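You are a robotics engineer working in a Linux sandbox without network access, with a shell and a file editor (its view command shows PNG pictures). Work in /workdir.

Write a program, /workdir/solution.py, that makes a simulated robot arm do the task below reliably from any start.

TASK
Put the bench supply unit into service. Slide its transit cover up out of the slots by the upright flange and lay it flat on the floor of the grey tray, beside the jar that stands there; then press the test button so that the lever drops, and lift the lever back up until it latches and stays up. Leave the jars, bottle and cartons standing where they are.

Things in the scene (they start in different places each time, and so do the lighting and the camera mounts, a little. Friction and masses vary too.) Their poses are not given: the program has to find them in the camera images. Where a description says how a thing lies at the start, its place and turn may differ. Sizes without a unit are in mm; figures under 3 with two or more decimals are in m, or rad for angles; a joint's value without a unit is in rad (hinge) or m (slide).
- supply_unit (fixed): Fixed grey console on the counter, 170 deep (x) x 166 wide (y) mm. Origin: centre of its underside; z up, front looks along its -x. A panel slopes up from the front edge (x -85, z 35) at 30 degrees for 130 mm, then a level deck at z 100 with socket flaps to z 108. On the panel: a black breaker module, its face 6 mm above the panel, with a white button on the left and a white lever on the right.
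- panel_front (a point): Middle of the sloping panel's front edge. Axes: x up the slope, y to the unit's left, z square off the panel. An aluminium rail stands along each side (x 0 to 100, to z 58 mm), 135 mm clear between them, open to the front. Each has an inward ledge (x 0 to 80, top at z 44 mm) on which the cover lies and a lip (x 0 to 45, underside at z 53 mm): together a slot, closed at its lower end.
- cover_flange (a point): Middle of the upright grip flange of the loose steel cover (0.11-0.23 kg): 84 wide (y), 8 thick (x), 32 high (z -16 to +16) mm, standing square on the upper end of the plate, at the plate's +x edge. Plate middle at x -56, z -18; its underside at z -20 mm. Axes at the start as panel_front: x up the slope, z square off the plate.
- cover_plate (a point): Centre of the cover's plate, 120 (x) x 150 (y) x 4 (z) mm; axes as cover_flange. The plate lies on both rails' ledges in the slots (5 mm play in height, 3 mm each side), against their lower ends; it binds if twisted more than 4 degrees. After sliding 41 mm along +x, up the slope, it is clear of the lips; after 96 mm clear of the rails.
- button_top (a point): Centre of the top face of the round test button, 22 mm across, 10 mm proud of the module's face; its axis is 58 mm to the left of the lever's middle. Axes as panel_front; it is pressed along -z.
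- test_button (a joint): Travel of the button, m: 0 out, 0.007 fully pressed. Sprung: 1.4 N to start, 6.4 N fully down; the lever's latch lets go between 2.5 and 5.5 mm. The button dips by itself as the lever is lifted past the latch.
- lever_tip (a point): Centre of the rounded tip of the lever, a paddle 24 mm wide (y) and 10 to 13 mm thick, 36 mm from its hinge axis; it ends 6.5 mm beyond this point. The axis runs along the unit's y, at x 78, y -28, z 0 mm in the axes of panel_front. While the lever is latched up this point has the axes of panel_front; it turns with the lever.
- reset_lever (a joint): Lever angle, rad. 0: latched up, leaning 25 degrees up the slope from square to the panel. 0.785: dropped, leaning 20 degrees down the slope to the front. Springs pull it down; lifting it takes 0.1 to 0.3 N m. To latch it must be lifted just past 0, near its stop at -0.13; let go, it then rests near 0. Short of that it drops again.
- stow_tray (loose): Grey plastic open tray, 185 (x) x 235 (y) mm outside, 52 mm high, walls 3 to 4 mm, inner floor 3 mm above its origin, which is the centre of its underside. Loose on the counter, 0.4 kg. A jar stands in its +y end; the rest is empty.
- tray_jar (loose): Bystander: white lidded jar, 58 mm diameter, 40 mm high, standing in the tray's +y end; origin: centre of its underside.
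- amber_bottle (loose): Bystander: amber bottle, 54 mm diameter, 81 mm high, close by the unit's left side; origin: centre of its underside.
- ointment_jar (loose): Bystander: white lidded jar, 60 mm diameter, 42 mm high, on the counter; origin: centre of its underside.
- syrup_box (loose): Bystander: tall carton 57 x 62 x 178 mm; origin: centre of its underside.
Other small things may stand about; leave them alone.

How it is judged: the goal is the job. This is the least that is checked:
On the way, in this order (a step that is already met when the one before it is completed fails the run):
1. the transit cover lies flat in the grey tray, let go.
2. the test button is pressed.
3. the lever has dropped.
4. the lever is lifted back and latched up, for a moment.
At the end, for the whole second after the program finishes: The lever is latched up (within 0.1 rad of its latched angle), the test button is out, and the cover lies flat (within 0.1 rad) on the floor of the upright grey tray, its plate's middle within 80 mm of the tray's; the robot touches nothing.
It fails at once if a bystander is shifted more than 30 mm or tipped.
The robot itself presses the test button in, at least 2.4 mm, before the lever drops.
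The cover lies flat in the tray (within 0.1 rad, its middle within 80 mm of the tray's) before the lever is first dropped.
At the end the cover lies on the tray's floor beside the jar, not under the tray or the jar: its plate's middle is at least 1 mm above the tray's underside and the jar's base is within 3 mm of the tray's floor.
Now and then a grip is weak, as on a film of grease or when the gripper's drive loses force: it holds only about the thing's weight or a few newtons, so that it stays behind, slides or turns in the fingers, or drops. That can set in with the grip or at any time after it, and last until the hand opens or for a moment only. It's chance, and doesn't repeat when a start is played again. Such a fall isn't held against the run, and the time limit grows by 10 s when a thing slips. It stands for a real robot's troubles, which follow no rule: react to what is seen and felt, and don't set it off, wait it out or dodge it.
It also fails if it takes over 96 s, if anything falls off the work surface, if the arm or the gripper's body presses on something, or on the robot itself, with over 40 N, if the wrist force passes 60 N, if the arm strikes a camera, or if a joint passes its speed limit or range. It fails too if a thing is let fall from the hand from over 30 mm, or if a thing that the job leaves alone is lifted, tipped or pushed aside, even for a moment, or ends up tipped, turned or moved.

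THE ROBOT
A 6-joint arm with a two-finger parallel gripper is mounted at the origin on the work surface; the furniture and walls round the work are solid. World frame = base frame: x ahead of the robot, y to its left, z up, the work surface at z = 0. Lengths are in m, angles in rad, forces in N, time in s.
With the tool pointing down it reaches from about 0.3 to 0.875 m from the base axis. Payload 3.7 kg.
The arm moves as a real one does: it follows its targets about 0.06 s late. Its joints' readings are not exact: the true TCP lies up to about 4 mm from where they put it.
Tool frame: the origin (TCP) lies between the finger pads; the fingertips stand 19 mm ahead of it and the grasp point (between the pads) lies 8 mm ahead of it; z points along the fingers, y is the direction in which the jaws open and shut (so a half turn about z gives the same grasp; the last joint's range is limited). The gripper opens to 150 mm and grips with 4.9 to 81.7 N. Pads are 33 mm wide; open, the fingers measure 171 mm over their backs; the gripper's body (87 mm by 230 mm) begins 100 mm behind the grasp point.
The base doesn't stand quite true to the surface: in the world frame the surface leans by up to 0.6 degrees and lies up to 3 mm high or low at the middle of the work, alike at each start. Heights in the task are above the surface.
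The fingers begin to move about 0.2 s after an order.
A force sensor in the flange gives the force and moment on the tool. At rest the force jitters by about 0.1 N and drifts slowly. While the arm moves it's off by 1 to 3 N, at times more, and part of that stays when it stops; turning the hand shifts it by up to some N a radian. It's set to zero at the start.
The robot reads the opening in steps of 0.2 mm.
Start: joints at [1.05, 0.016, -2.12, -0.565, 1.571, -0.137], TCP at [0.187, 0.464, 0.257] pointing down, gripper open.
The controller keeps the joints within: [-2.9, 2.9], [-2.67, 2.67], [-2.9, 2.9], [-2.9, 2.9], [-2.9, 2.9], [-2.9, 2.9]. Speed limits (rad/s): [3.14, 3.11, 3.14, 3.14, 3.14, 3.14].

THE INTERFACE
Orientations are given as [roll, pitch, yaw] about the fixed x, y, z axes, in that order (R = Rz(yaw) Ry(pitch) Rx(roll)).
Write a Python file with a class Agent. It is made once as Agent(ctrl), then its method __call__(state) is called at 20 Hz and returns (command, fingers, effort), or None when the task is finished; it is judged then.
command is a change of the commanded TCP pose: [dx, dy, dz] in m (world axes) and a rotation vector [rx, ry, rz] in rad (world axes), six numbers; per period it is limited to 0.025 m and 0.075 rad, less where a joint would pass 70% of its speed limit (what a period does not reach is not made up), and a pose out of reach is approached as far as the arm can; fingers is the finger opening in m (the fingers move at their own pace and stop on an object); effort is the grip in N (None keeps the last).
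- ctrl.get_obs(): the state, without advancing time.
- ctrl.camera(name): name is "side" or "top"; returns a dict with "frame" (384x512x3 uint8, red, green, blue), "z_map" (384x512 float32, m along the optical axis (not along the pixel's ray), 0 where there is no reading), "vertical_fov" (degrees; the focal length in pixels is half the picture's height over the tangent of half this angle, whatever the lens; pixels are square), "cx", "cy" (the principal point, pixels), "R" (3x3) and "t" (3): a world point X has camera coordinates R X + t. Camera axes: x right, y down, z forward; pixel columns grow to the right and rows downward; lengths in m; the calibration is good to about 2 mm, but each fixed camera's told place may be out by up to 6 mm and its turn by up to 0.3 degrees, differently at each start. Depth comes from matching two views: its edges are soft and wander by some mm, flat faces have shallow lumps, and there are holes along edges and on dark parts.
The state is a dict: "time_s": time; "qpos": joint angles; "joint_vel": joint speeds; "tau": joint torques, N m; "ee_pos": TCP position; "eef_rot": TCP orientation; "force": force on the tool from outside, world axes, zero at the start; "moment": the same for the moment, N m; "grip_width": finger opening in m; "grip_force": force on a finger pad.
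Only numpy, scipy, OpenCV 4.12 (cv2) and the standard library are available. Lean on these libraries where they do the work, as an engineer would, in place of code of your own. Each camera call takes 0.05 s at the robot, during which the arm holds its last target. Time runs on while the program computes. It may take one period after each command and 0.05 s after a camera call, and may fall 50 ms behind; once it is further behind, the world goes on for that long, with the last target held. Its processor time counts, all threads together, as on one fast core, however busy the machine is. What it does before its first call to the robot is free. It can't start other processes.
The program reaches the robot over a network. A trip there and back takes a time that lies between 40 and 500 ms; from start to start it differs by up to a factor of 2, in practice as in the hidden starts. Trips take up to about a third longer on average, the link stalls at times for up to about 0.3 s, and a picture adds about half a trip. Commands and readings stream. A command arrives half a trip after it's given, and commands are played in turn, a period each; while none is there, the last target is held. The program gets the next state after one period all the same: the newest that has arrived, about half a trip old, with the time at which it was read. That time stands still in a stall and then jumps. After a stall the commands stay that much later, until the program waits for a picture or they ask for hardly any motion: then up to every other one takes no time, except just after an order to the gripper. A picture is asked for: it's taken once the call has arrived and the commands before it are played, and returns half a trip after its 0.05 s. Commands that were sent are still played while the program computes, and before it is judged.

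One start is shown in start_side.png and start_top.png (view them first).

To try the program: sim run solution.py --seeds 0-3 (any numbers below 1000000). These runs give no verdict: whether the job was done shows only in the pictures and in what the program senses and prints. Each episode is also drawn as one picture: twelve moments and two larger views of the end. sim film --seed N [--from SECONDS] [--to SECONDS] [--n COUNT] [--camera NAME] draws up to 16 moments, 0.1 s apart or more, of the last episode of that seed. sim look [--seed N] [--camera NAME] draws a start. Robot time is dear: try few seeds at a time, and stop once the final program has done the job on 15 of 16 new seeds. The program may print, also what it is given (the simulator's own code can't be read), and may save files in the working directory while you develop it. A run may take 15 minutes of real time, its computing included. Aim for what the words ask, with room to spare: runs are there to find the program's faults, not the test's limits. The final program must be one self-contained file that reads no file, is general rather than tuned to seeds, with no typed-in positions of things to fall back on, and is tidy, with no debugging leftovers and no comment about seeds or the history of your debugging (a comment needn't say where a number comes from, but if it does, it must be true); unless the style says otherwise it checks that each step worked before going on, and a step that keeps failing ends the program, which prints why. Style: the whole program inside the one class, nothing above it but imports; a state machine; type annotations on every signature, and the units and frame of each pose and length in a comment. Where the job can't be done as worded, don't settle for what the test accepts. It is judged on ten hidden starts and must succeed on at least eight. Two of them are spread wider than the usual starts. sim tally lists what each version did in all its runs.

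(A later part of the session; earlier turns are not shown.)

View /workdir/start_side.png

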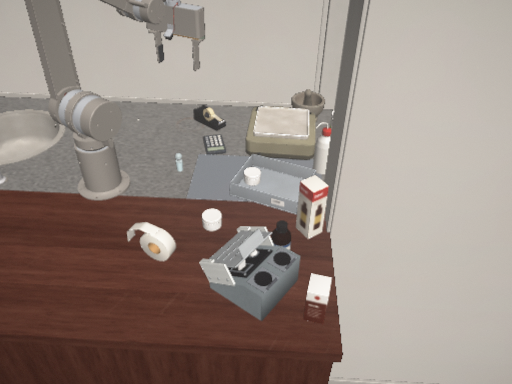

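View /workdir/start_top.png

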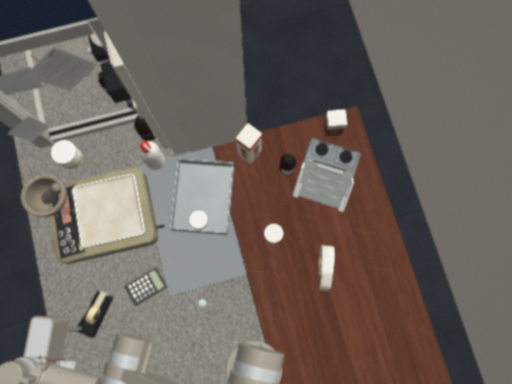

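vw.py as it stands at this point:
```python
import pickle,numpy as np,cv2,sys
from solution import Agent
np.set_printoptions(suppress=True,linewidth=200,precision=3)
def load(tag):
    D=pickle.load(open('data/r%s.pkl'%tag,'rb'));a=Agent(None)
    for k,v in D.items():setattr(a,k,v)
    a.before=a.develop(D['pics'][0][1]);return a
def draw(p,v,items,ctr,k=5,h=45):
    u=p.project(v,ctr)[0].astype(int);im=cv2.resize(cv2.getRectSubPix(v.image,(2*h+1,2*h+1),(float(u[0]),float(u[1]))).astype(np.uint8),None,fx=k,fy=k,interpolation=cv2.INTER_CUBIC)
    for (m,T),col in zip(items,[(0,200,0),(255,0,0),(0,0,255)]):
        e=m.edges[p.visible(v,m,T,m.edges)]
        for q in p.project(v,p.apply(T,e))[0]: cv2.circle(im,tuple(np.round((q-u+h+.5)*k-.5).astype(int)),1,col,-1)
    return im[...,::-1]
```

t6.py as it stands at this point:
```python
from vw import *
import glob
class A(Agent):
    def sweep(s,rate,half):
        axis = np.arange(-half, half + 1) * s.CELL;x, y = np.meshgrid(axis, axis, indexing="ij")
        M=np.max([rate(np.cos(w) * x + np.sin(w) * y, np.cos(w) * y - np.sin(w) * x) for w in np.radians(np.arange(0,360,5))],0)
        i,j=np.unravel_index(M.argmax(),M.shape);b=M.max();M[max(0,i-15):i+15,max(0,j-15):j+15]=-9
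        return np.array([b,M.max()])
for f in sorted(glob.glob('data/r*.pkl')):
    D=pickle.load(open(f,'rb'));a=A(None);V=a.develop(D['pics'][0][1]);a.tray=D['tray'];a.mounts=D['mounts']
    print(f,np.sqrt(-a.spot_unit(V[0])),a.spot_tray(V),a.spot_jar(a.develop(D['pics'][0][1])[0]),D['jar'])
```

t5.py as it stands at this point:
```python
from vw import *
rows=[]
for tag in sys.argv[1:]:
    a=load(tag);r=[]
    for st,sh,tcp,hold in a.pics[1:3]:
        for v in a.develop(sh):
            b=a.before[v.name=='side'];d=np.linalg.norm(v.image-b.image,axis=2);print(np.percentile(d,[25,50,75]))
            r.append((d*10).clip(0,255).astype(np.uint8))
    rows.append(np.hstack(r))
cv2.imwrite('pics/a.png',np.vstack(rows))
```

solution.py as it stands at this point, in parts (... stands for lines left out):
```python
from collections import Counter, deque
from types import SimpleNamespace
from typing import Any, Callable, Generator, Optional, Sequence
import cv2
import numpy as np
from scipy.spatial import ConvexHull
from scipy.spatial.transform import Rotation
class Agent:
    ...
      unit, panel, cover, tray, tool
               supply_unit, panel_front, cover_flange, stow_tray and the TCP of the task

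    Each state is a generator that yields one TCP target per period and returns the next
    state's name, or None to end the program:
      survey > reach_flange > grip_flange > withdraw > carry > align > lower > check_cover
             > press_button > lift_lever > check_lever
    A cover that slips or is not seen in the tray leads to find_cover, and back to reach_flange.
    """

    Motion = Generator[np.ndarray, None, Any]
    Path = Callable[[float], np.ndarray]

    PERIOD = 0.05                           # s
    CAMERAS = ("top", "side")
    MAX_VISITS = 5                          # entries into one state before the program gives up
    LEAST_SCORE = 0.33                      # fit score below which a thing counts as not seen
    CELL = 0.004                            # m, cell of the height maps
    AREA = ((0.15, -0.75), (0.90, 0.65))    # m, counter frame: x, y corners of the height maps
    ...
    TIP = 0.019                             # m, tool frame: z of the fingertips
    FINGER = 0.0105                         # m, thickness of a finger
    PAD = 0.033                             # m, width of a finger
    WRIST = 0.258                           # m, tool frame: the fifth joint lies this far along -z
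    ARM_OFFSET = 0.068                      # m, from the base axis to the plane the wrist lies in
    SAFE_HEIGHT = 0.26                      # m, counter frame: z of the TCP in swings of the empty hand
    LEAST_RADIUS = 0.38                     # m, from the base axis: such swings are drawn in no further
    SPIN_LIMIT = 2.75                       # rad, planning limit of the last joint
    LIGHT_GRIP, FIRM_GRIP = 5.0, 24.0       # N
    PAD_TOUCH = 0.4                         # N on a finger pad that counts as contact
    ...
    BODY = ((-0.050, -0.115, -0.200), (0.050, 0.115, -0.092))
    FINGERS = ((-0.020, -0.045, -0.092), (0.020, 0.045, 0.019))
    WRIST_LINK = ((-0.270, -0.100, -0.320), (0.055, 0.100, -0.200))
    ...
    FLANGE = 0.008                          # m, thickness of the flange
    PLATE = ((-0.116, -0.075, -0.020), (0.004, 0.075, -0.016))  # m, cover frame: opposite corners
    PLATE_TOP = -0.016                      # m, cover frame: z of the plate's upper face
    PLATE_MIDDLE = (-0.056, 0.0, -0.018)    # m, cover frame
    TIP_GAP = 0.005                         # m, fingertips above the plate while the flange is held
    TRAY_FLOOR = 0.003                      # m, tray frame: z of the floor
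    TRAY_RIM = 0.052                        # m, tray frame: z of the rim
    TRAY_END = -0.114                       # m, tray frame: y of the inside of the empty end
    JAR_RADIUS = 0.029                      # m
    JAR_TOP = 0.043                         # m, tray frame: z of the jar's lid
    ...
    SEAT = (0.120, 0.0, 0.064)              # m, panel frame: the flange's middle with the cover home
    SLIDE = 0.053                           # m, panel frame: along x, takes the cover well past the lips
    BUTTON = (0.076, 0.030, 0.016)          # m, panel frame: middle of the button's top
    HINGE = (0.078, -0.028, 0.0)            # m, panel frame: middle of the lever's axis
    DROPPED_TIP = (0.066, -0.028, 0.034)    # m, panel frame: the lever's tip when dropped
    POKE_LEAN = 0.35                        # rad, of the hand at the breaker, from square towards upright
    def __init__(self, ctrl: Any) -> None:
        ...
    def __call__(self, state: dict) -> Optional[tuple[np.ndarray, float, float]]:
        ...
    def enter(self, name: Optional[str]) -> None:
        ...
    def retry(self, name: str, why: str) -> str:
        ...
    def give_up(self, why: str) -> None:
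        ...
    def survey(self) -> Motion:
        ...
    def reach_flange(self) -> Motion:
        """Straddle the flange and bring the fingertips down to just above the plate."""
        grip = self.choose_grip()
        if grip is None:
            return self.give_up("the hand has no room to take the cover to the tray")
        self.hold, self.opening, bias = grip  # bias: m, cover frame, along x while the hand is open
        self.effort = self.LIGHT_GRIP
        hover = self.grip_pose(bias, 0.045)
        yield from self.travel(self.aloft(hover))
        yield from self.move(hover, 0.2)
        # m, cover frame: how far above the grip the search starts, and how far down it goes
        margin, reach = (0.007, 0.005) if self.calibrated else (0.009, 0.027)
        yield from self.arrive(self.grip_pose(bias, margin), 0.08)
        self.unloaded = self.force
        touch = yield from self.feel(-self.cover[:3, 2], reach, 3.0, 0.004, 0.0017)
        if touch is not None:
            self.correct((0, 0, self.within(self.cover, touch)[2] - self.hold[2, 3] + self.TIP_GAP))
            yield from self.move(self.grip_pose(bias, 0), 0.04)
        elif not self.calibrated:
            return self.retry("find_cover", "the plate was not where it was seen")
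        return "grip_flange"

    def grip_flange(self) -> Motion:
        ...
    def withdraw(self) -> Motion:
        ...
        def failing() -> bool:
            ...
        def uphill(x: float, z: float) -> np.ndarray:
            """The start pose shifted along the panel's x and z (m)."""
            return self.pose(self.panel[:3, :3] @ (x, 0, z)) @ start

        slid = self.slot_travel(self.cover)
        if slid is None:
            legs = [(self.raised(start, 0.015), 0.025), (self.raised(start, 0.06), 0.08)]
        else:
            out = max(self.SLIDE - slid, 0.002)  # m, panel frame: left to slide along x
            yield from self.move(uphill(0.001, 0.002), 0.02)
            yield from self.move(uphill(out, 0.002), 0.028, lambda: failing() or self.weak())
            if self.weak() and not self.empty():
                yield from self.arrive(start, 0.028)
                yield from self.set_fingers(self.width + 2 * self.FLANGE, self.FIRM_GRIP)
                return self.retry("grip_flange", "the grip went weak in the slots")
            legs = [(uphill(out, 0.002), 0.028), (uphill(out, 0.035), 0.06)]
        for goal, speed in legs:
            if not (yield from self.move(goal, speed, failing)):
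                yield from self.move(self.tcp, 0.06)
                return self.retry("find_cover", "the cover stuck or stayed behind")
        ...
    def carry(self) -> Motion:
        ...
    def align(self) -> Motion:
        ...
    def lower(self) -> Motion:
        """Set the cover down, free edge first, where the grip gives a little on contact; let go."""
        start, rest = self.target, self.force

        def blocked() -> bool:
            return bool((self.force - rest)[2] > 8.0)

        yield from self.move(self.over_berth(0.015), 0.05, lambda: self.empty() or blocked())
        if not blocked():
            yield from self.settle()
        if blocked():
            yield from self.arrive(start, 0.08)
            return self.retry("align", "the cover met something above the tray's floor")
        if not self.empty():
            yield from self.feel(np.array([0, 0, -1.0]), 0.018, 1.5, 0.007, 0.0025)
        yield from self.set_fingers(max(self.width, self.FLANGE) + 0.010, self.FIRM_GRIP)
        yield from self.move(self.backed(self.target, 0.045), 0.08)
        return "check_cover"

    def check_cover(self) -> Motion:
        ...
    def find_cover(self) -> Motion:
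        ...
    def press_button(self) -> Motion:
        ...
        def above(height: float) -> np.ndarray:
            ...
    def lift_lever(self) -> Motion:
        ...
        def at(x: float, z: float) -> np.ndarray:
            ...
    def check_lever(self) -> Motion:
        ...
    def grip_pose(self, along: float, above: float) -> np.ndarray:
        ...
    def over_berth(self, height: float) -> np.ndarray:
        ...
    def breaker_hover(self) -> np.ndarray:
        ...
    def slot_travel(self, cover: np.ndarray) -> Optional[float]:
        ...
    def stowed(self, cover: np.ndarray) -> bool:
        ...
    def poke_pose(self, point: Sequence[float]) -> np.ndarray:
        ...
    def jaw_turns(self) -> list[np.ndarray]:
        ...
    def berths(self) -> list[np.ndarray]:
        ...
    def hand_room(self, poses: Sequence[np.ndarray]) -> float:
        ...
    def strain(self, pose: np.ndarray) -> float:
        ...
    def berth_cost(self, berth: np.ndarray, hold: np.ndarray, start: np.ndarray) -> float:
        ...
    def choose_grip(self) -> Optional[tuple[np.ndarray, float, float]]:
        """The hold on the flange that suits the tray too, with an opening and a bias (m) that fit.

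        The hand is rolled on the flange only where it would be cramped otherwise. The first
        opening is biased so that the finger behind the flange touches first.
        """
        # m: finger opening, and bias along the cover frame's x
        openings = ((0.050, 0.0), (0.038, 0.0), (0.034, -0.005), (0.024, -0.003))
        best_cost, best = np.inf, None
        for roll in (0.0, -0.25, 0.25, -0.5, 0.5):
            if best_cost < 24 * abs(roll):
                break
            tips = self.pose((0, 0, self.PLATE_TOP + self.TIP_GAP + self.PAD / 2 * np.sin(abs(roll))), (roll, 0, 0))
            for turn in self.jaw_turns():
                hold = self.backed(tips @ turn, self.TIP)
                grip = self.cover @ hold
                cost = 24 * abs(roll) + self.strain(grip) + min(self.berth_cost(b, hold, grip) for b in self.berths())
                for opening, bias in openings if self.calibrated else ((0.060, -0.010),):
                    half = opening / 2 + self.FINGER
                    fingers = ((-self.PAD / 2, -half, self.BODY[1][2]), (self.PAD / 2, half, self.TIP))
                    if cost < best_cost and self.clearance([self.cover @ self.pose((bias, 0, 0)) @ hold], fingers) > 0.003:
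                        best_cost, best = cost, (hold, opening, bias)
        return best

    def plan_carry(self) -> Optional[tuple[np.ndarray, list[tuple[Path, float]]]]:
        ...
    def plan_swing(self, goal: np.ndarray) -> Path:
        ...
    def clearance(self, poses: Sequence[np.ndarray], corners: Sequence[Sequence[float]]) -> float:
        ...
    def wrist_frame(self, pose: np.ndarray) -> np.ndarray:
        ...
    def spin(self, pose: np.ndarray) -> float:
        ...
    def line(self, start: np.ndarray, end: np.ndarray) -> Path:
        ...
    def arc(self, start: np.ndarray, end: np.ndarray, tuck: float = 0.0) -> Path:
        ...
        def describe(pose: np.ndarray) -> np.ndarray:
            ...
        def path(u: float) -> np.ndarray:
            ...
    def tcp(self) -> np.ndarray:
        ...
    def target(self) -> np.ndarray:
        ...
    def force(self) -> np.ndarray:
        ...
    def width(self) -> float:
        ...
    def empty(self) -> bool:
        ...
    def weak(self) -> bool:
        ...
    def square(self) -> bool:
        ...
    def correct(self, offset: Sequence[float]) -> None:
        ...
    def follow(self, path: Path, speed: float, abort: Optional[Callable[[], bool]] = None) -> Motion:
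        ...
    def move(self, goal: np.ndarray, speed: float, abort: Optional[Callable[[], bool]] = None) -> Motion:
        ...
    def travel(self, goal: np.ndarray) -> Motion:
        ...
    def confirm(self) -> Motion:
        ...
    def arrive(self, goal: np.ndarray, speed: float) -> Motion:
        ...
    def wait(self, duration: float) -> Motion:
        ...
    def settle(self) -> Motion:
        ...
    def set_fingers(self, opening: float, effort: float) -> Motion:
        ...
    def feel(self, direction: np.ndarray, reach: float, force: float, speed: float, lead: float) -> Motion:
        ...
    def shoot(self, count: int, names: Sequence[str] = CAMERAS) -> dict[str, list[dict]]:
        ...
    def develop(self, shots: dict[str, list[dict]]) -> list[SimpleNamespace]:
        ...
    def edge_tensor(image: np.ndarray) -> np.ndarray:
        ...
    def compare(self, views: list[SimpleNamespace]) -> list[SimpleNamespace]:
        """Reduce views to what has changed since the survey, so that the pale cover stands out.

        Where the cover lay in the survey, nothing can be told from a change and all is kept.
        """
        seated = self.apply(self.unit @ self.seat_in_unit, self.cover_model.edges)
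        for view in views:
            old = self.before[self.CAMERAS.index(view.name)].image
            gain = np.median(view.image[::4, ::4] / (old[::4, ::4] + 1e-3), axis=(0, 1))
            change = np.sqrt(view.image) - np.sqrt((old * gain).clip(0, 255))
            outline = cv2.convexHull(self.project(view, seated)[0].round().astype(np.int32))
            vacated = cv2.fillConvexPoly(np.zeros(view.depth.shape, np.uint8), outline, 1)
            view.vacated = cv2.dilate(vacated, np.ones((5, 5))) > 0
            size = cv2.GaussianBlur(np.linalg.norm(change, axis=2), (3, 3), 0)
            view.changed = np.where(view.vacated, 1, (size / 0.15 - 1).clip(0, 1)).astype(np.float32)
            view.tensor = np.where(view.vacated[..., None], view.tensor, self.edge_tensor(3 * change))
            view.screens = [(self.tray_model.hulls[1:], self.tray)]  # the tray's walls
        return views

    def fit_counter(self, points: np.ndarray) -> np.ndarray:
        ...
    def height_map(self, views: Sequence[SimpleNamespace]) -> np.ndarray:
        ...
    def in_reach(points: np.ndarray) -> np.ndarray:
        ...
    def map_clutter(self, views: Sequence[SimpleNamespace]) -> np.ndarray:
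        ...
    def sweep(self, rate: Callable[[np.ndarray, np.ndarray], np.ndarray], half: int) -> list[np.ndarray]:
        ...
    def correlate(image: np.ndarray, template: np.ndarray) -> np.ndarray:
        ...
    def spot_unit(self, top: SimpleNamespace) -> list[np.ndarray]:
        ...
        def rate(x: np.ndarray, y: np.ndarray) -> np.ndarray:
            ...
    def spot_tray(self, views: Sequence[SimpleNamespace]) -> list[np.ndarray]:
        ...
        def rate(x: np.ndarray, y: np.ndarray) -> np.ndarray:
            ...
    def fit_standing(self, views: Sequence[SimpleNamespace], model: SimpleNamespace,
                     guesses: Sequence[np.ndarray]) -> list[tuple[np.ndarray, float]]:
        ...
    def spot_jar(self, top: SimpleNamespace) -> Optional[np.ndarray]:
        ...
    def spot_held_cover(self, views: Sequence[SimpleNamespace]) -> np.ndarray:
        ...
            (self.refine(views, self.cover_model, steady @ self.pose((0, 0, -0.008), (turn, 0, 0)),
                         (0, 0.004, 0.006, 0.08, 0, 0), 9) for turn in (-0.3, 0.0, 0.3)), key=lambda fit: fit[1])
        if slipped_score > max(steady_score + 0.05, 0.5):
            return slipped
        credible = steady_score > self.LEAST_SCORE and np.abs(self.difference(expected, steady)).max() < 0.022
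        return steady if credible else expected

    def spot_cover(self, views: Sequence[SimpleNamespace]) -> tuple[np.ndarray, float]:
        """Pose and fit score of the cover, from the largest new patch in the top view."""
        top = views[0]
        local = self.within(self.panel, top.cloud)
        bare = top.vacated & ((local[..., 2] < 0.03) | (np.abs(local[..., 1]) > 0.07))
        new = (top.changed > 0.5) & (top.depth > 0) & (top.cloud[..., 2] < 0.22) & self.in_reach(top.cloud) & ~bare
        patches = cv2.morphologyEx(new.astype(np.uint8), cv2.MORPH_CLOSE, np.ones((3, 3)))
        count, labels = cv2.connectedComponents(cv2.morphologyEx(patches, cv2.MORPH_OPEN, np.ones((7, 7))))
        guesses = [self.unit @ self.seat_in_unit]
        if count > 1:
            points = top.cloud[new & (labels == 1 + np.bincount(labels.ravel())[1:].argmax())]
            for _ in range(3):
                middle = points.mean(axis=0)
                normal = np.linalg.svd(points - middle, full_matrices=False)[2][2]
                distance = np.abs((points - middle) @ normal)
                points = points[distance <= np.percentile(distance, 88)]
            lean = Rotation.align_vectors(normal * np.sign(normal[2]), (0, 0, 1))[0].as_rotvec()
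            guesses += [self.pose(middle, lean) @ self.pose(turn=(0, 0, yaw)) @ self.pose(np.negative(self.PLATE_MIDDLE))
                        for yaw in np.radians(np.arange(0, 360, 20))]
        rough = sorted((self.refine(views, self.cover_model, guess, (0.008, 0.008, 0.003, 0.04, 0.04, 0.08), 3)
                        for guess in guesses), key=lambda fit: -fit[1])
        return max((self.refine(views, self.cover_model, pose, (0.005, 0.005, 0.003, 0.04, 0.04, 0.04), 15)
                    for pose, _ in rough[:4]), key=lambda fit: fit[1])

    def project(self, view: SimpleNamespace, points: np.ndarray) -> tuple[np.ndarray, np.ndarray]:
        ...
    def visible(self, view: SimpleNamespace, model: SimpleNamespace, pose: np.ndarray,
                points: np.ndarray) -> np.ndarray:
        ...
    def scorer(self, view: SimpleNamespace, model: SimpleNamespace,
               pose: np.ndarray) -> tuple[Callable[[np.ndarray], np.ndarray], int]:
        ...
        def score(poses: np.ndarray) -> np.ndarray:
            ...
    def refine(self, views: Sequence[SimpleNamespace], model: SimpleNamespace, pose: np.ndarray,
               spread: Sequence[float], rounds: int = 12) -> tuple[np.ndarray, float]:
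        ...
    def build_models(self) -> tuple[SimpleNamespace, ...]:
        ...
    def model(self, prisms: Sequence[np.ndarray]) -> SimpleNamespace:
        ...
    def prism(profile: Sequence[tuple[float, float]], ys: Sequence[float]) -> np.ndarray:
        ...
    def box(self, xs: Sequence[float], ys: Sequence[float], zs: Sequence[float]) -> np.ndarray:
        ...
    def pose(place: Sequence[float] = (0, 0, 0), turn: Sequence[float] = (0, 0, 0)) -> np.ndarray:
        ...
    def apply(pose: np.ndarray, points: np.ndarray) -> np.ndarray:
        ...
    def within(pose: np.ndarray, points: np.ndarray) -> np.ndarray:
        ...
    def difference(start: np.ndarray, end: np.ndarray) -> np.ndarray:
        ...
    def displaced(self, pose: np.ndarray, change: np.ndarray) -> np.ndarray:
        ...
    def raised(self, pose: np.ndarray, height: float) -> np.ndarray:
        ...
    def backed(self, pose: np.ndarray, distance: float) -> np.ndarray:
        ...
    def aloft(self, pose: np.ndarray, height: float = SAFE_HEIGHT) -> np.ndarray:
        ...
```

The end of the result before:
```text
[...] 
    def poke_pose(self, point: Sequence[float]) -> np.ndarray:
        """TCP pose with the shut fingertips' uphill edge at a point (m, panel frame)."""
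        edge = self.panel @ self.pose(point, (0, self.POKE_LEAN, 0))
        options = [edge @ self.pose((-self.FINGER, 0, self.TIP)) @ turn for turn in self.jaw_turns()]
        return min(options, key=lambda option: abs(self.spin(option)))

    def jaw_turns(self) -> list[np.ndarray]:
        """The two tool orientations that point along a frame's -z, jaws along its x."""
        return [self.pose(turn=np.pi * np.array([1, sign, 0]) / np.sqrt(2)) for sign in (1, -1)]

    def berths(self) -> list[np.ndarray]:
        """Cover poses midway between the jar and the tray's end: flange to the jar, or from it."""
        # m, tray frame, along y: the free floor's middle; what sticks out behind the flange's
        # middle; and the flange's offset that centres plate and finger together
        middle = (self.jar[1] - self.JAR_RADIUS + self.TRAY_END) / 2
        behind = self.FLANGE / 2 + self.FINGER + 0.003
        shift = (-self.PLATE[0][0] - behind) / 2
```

```bash
cd /workdir; python3 - <<'E'
s=open('solution.py').read()
def rep(a,b):
    global s
    assert s.count(a)==1,a
    s=s.replace(a,b)
rep("""                yield from self.move(self.tcp, 0.06)
""","""                if not self.empty():
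                    yield from self.move(self.tcp, 0.06)  # takes the strain off
""")
rep("""                    if cost < best_cost and self.clearance([self.cover @ self.pose((bias, 0, 0)) @ hold], fingers) > 0.003:
""","""                    straddle = self.cover @ self.pose((bias, 0, 0)) @ hold
                    if cost < best_cost and self.clearance([straddle], fingers) > 0.003:
""")
rep("""            guesses += [self.pose(middle, lean) @ self.pose(turn=(0, 0, yaw)) @ self.pose(np.negative(self.PLATE_MIDDLE))
""","""            flange = self.pose(np.negative(self.PLATE_MIDDLE))
            guesses += [self.pose(middle, lean) @ self.pose(turn=(0, 0, yaw)) @ flange
""")
open('solution.py','w').write(s)
E
cat > weak.txt <<'E'
_B2=Agent
class Agent(_B2):
    n=0;over=False
    def __call__(s,st):
        r=_B2.__call__(s,st)
        if r is not None and (s.state==WHEN[0] or s.n):
            s.n+=1
            if s.n>=WHEN[1] and r[1]>0: s.over=True
            if s.n>=WHEN[1] and not s.over: r=(r[0],r[1],4.9)
        return r
E
(cat solution.py wrap.txt; echo "WHEN=('withdraw',15)"; cat weak.txt) > drop.py; (cat solution.py wrap.txt; echo "WHEN=('carry',10)"; cat weak.txt) > drop2.py
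sim run drop.py --seeds 26 > o1.txt & sleep 3; sim run drop2.py --seeds 27 > o2.txt; wait; cat o1.txt o2.txt
cat > t9.py <<'E'
from vw import *
import glob,os
r=[]
for f in sorted(glob.glob('data/r*.pkl'),key=os.path.getmtime)[-14:-2]:
    a=load(f[6:-4]);v=a.compare(a.develop(a.pics[-1][1]))[0];r.append((v.changed[60:330,100:420]*255).astype(np.uint8))
cv2.imwrite('pics/a.png',np.vstack([np.hstack(r[i:i+4]) for i in(0,4,8)]))
E
python3 t9.py
```

View /workdir/pics/a.png

```text
seed 26: ran (56.83 s, 2.53 s of it while the program computed)
  peaks (forces smoothed over 0.04 s; joint_speed as a share of its limit): {'wrist_N': 34.4, 'joint_speed': 0.47}
  printed:
    17.5 s: the grip went weak in the slots; going to 'grip_flange'
    55.0 s: the cover is stowed and the lever is latched
    TAG 52824867 reach_flange 0.0, grip_flange 12.4, withdraw 14.6, grip_flange 17.5, withdraw 18.8, carry 21.8, align 26.5, lower 27.7, check_cover 33.5, press_button 36.5, lift_lever 42.9, check_lever 50.9, None 55.0
    qmax [1.05 0.71 2.78 2.35 1.8  1.26] jar [-0.001  0.077] unit [ 0.523 -0.033] tray [ 0.485 -0.338]
seed 26 drawn, picture: /workdir/pics/film_44_26.png
1 run
seed 27: ran (54.08 s, 1.59 s of it while the program computed)
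  peaks (forces smoothed over 0.04 s; joint_speed as a share of its limit): {'wrist_N': 31.03, 'joint_speed': 0.4}
  printed:
    52.2 s: the cover is stowed and the lever is latched
    TAG 55757743 reach_flange 0.0, grip_flange 12.5, withdraw 14.7, carry 17.8, align 22.5, lower 23.6, check_cover 29.7, press_button 32.6, lift_lever 39.7, check_lever 47.8, None 52.2
    qmax [1.05 0.66 2.57 2.1  1.77 1.56] jar [0.042 0.076] unit [ 0.5   -0.316] tray [0.488 0.044]
seed 27 drawn, picture: /workdir/pics/film_45_27.png
1 run
```

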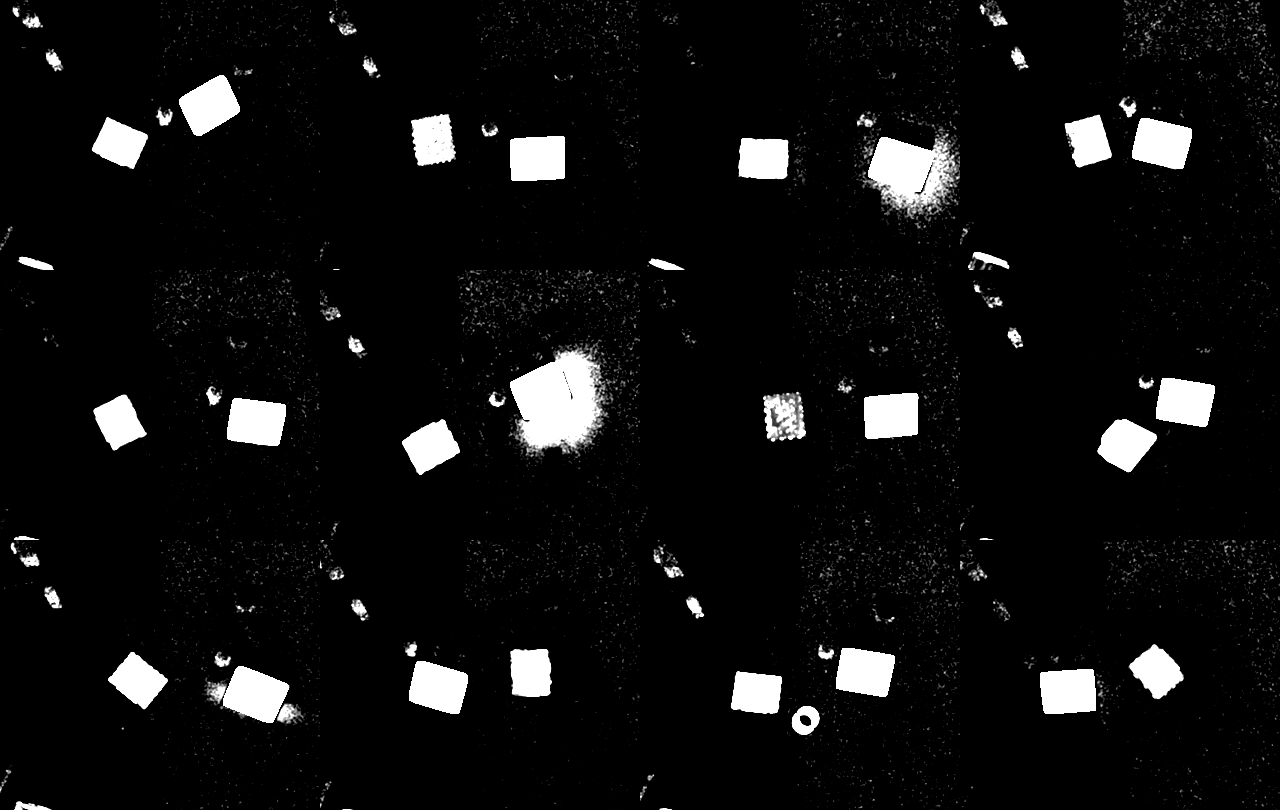

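```bash
cd /workdir; python3 - <<'E'
s=open('solution.py').read()
def rep(a,b):
    global s
    assert s.count(a)==1,a
    s=s.replace(a,b)
def between(a,b,new):
    global s
    i=s.index(a);j=s.index(b,i);s=s[:i]+new+s[j:]
rep("size = cv2.GaussianBlur(np.linalg.norm(change, axis=2), (3, 3), 0)","view.contrast = cv2.GaussianBlur(np.linalg.norm(change, axis=2), (3, 3), 0)")
rep("(size / 0.15 - 1)","(view.contrast / 0.15 - 1)")
between("    def spot_cover(","        rough = sorted(",'''    def new_patches(self, top: SimpleNamespace) -> list[np.ndarray]:
        """Poses (z square to it) of each large new surface in the top view.

        A faint threshold finds the cover on the tray's floor; a strong one keeps glare out.
        """
        local = self.within(self.panel, top.cloud)  # m, panel frame
        bare = top.vacated & ((local[..., 2] < 0.03) | (np.abs(local[..., 1]) > 0.07))
        low = (top.depth > 0) & (top.cloud[..., 2] < 0.22) & self.in_reach(top.cloud) & ~bare
        poses: list[np.ndarray] = []
        for threshold in (0.2, 1.2):
            new = low & (top.vacated | (top.contrast > threshold))
            patches = cv2.morphologyEx(new.astype(np.uint8), cv2.MORPH_CLOSE, np.ones((3, 3)))
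            labels = cv2.connectedComponents(cv2.morphologyEx(patches, cv2.MORPH_OPEN, np.ones((7, 7))))[1]
            for label in 1 + np.flatnonzero(np.bincount(labels.ravel())[1:] > 500):
                points = top.cloud[new & (labels == label)]
                for _ in range(3):
                    middle = points.mean(axis=0)
                    normal = np.linalg.svd(points - middle, full_matrices=False)[2][2]
                    distance = np.abs((points - middle) @ normal)
                    points = points[distance <= np.percentile(distance, 88)]
                lean = Rotation.align_vectors(normal * np.sign(normal[2]), (0, 0, 1))[0].as_rotvec()
                if all(np.linalg.norm(pose[:3, 3] - middle) > 0.012 for pose in poses):
                    poses.append(self.pose(middle, lean))
        return poses

    def spot_cover(self, views: Sequence[SimpleNamespace]) -> tuple[np.ndarray, float]:
        """Pose and fit score of the cover: in its slots, in a berth, or where something is new."""
        flange = self.pose(np.negative(self.PLATE_MIDDLE))
        guesses = [self.unit @ self.seat_in_unit, *self.berths()]
        guesses += [patch @ self.pose(turn=(0, 0, yaw)) @ flange
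                    for patch in self.new_patches(views[0]) for yaw in np.radians(np.arange(0, 360, 20))]
''')
open('solution.py','w').write(s)
E
cat > t9.py <<'E'
from vw import *
import glob,os,time
for f in sorted(glob.glob('data/r*.pkl'),key=os.path.getmtime):
    a=load(f[6:-4]);q=np.array([l[1]['qpos'] for l in a.log]);k=abs(q[:,2]).argmax();o=[f[6:-4],a.log[k][0],round(q[k,2],2),(a.within(a.panel,a.log[k][3][:3,3])*1e3).round(0)]
    for st,sh,_,_ in a.pics:
        if st in('find_cover','check_cover') and len(sh)==2:
            t=time.process_time();S,sc=a.spot_cover(a.compare(a.develop(sh)))
            o+=[st[:4],round(sc,2),a.stowed(S),(a.difference(a.berth,S)*1e3).round(0) if st[0]=='c' else S[:3,3],round(time.process_time()-t,1)]
    print(*o)
E
OMP_NUM_THREADS=1 python3 t9.py
```

```text
11708722 lift_lever -2.74 [ 37. -29.  71.] chec 0.67 True [ -0.  -1.  -2.  -1. -26.  -1.] 1.1
11551781 lift_lever -2.64 [ 37. -29.  71.] chec 0.66 True [ -1.   5.  -3.   7.  11. -29.] 1.4
32763244 press_button -2.4 [69. 30. 85.] chec 0.51 True [  1.  -1.  -2. -61.  53.  -6.] 0.9
32740187 lift_lever -2.52 [ 39. -28.  72.] chec 0.53 True [ 1.  0. -3. 34. 36. -0.] 0.9
32801551 reach_flange -2.58 [110.   1. 115.] chec 0.64 True [-1.  2.  3. 35. 13. 15.] 1.3
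32709682 lower -2.49 [-10. 455.   5.] chec 0.55 True [ 1. -0.  4. 41. 17. -7.] 1.2
83465020 lift_lever -2.62 [ 39. -28.  71.] chec 0.7 True [ 0. -3. -1. -3. 16.  3.] 1.3
32089041 lift_lever -2.72 [ 38. -28.  71.] find 0.72 False [ 0.537 -0.449  0.043] 1.2 chec 0.68 True [-0.  0. -7. 59. 13. 10.] 1.6
56679369 reach_flange -2.3 [-133.  585.  332.] find 0.72 False [ 0.564 -0.455  0.125] 1.5 chec 0.46 True [  2.   7.  -2. -55.  16.  19.] 1.0
37836494 lift_lever -2.76 [ 38. -29.  71.] chec 0.68 True [ 1. -2. -1. -6.  3. 13.] 1.3
37412879 lift_lever -2.72 [ 39. -28.  72.] chec 0.68 True [-0.  2. -2. -3. 20.  1.] 1.3
37766851 lift_lever -2.59 [ 39. -28.  71.] chec 0.58 True [ -2.   2.  -1.   7.   8. -10.] 1.3
37693791 press_button -2.5 [69. 31. 85.] chec 0.57 True [ -0.   1.  -3. -49.  11.  14.] 1.2
78254179 reach_flange -2.39 [109.   1. 116.] chec 0.65 True [ 1.  2. -3. 44.  5.  9.] 0.9
80983948 lift_lever -2.63 [ 39. -29.  72.] chec 0.66 True [ 0.  0. -2. 26.  0. 14.] 1.6
33383405 reach_flange -2.74 [108.   0. 115.] chec 0.53 True [  5.   2.  -1. -20.  25.   8.] 1.3
33253371 lower -2.42 [ 57. 351. -31.] chec 0.63 True [  1.   2.  -3. -17.  -2.  11.] 1.1
33123835 reach_flange -2.65 [108.   1. 114.] chec 0.6 True [  1.   4.  -3. -63.  -2.  24.] 0.9
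33605470 lower -2.59 [-92. 388.  54.] chec 0.67 True [ -2.   1.   1. -22.  13.  17.] 1.9
75393797 reach_flange -2.64 [108.   1. 115.] chec 0.56 True [-1.  2.  0. 34. 28. -2.] 0.8
77112707 reach_flange -2.45 [108.   1. 115.] chec 0.6 True [ -2.   6.  -2. -47. -15.   4.] 0.9
79658682 lower -2.41 [ 90. 391. -36.] chec 0.63 True [-0.  2.  0.  4. 19.  7.] 1.5
93809773 reach_flange -2.32 [110.   1. 116.] chec 0.46 True [  1.  -5.  -1.  35.  10. -35.] 0.8
23823705 reach_flange -2.39 [109.   1. 115.] find 0.82 False [ 0.451 -0.096  0.048] 0.9
15504162 reach_flange -2.55 [108.   1. 115.] find 0.55 False [ 0.41  -0.421  0.151] 1.2 chec 0.66 True [ -0.  -1.   0.  16. -11.  12.] 2.3
20867145 reach_flange -2.64 [110.   1. 116.] chec 0.65 True [ -1.   2.  -4.  32. -16.  -2.] 1.4
18072062 carry -2.58 [-40. 215. 216.] find 0.83 False [ 0.456 -0.109  0.047] 1.0 chec 0.67 True [-2. -1.  1.  3.  0. 15.] 1.1
6996409 reach_flange -2.69 [108.   1. 115.] chec 0.62 True [ 2.  4. -2.  2. 21. -1.] 1.0
55757743 reach_flange -2.57 [108.   1. 115.] chec 0.65 True [  0.   4.  -2. -21.  45.  -5.] 1.2
52824867 reach_flange -2.78 [108.   1. 114.] chec 0.56 True [  0.  -0.  -2. -42.   3. -11.] 1.6
```

```bash
cd /workdir; sed -i 's/hover = self.grip_pose(bias, 0.045)/hover = self.grip_pose(0, 0.042)/' solution.py; awk 'length>120' solution.py; python3 -m pyflakes solution.py 2>/dev/null; sim run solution.py --seeds 100-107
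```

```text
seed 100: ran (60.49 s, 2.33 s of it while the program computed)
  peaks (forces smoothed over 0.04 s; joint_speed as a share of its limit): {'wrist_N': 25.79, 'joint_speed': 0.41}
  printed:
    58.5 s: the cover is stowed and the lever is latched
seed 101: ran (56.44 s, 2.02 s of it while the program computed)
  peaks (forces smoothed over 0.04 s; joint_speed as a share of its limit): {'wrist_N': 32.29, 'joint_speed': 0.28}
  printed:
    54.6 s: the cover is stowed and the lever is latched
seed 102: ran (58.68 s, 2.56 s of it while the program computed)
  peaks (forces smoothed over 0.04 s; joint_speed as a share of its limit): {'wrist_N': 32.65, 'joint_speed': 0.44}
  printed:
    56.7 s: the cover is stowed and the lever is latched
seed 103: ran (58.65 s, 2.04 s of it while the program computed)
  peaks (forces smoothed over 0.04 s; joint_speed as a share of its limit): {'wrist_N': 37.01, 'joint_speed': 0.33}
  printed:
    56.7 s: the cover is stowed and the lever is latched
seed 104: ran (50.63 s, 1.84 s of it while the program computed)
  peaks (forces smoothed over 0.04 s; joint_speed as a share of its limit): {'wrist_N': 27.5, 'joint_speed': 0.47}
  printed:
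    48.9 s: the cover is stowed and the lever is latched
seed 105: stopped at 26.31 s: the force at the wrist passed 60 N (26.31 s, 2.77 s of it while the program computed)
  peaks (forces smoothed over 0.04 s; joint_speed as a share of its limit): {'wrist_N': 60.27, 'joint_speed': 0.27}
seed 106: ran (53.35 s, 1.87 s of it while the program computed)
  peaks (forces smoothed over 0.04 s; joint_speed as a share of its limit): {'wrist_N': 23.65, 'joint_speed': 0.33}
  printed:
    51.6 s: the cover is stowed and the lever is latched
seed 107: ran (50.39 s, 2.17 s of it while the program computed)
  peaks (forces smoothed over 0.04 s; joint_speed as a share of its limit): {'wrist_N': 20.38, 'joint_speed': 0.51}
  printed:
    48.7 s: the cover is stowed and the lever is latched
seed 100 drawn, picture: /workdir/pics/film_53_100.png
seed 101 drawn, picture: /workdir/pics/film_53_101.png
seed 102 drawn, picture: /workdir/pics/film_53_102.png
seed 103 drawn, picture: /workdir/pics/film_53_103.png
seed 104 drawn, picture: /workdir/pics/film_53_104.png
seed 105 drawn, picture: /workdir/pics/film_53_105.png
seed 106 drawn, picture: /workdir/pics/film_53_106.png
seed 107 drawn, picture: /workdir/pics/film_53_107.png
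8 run
```

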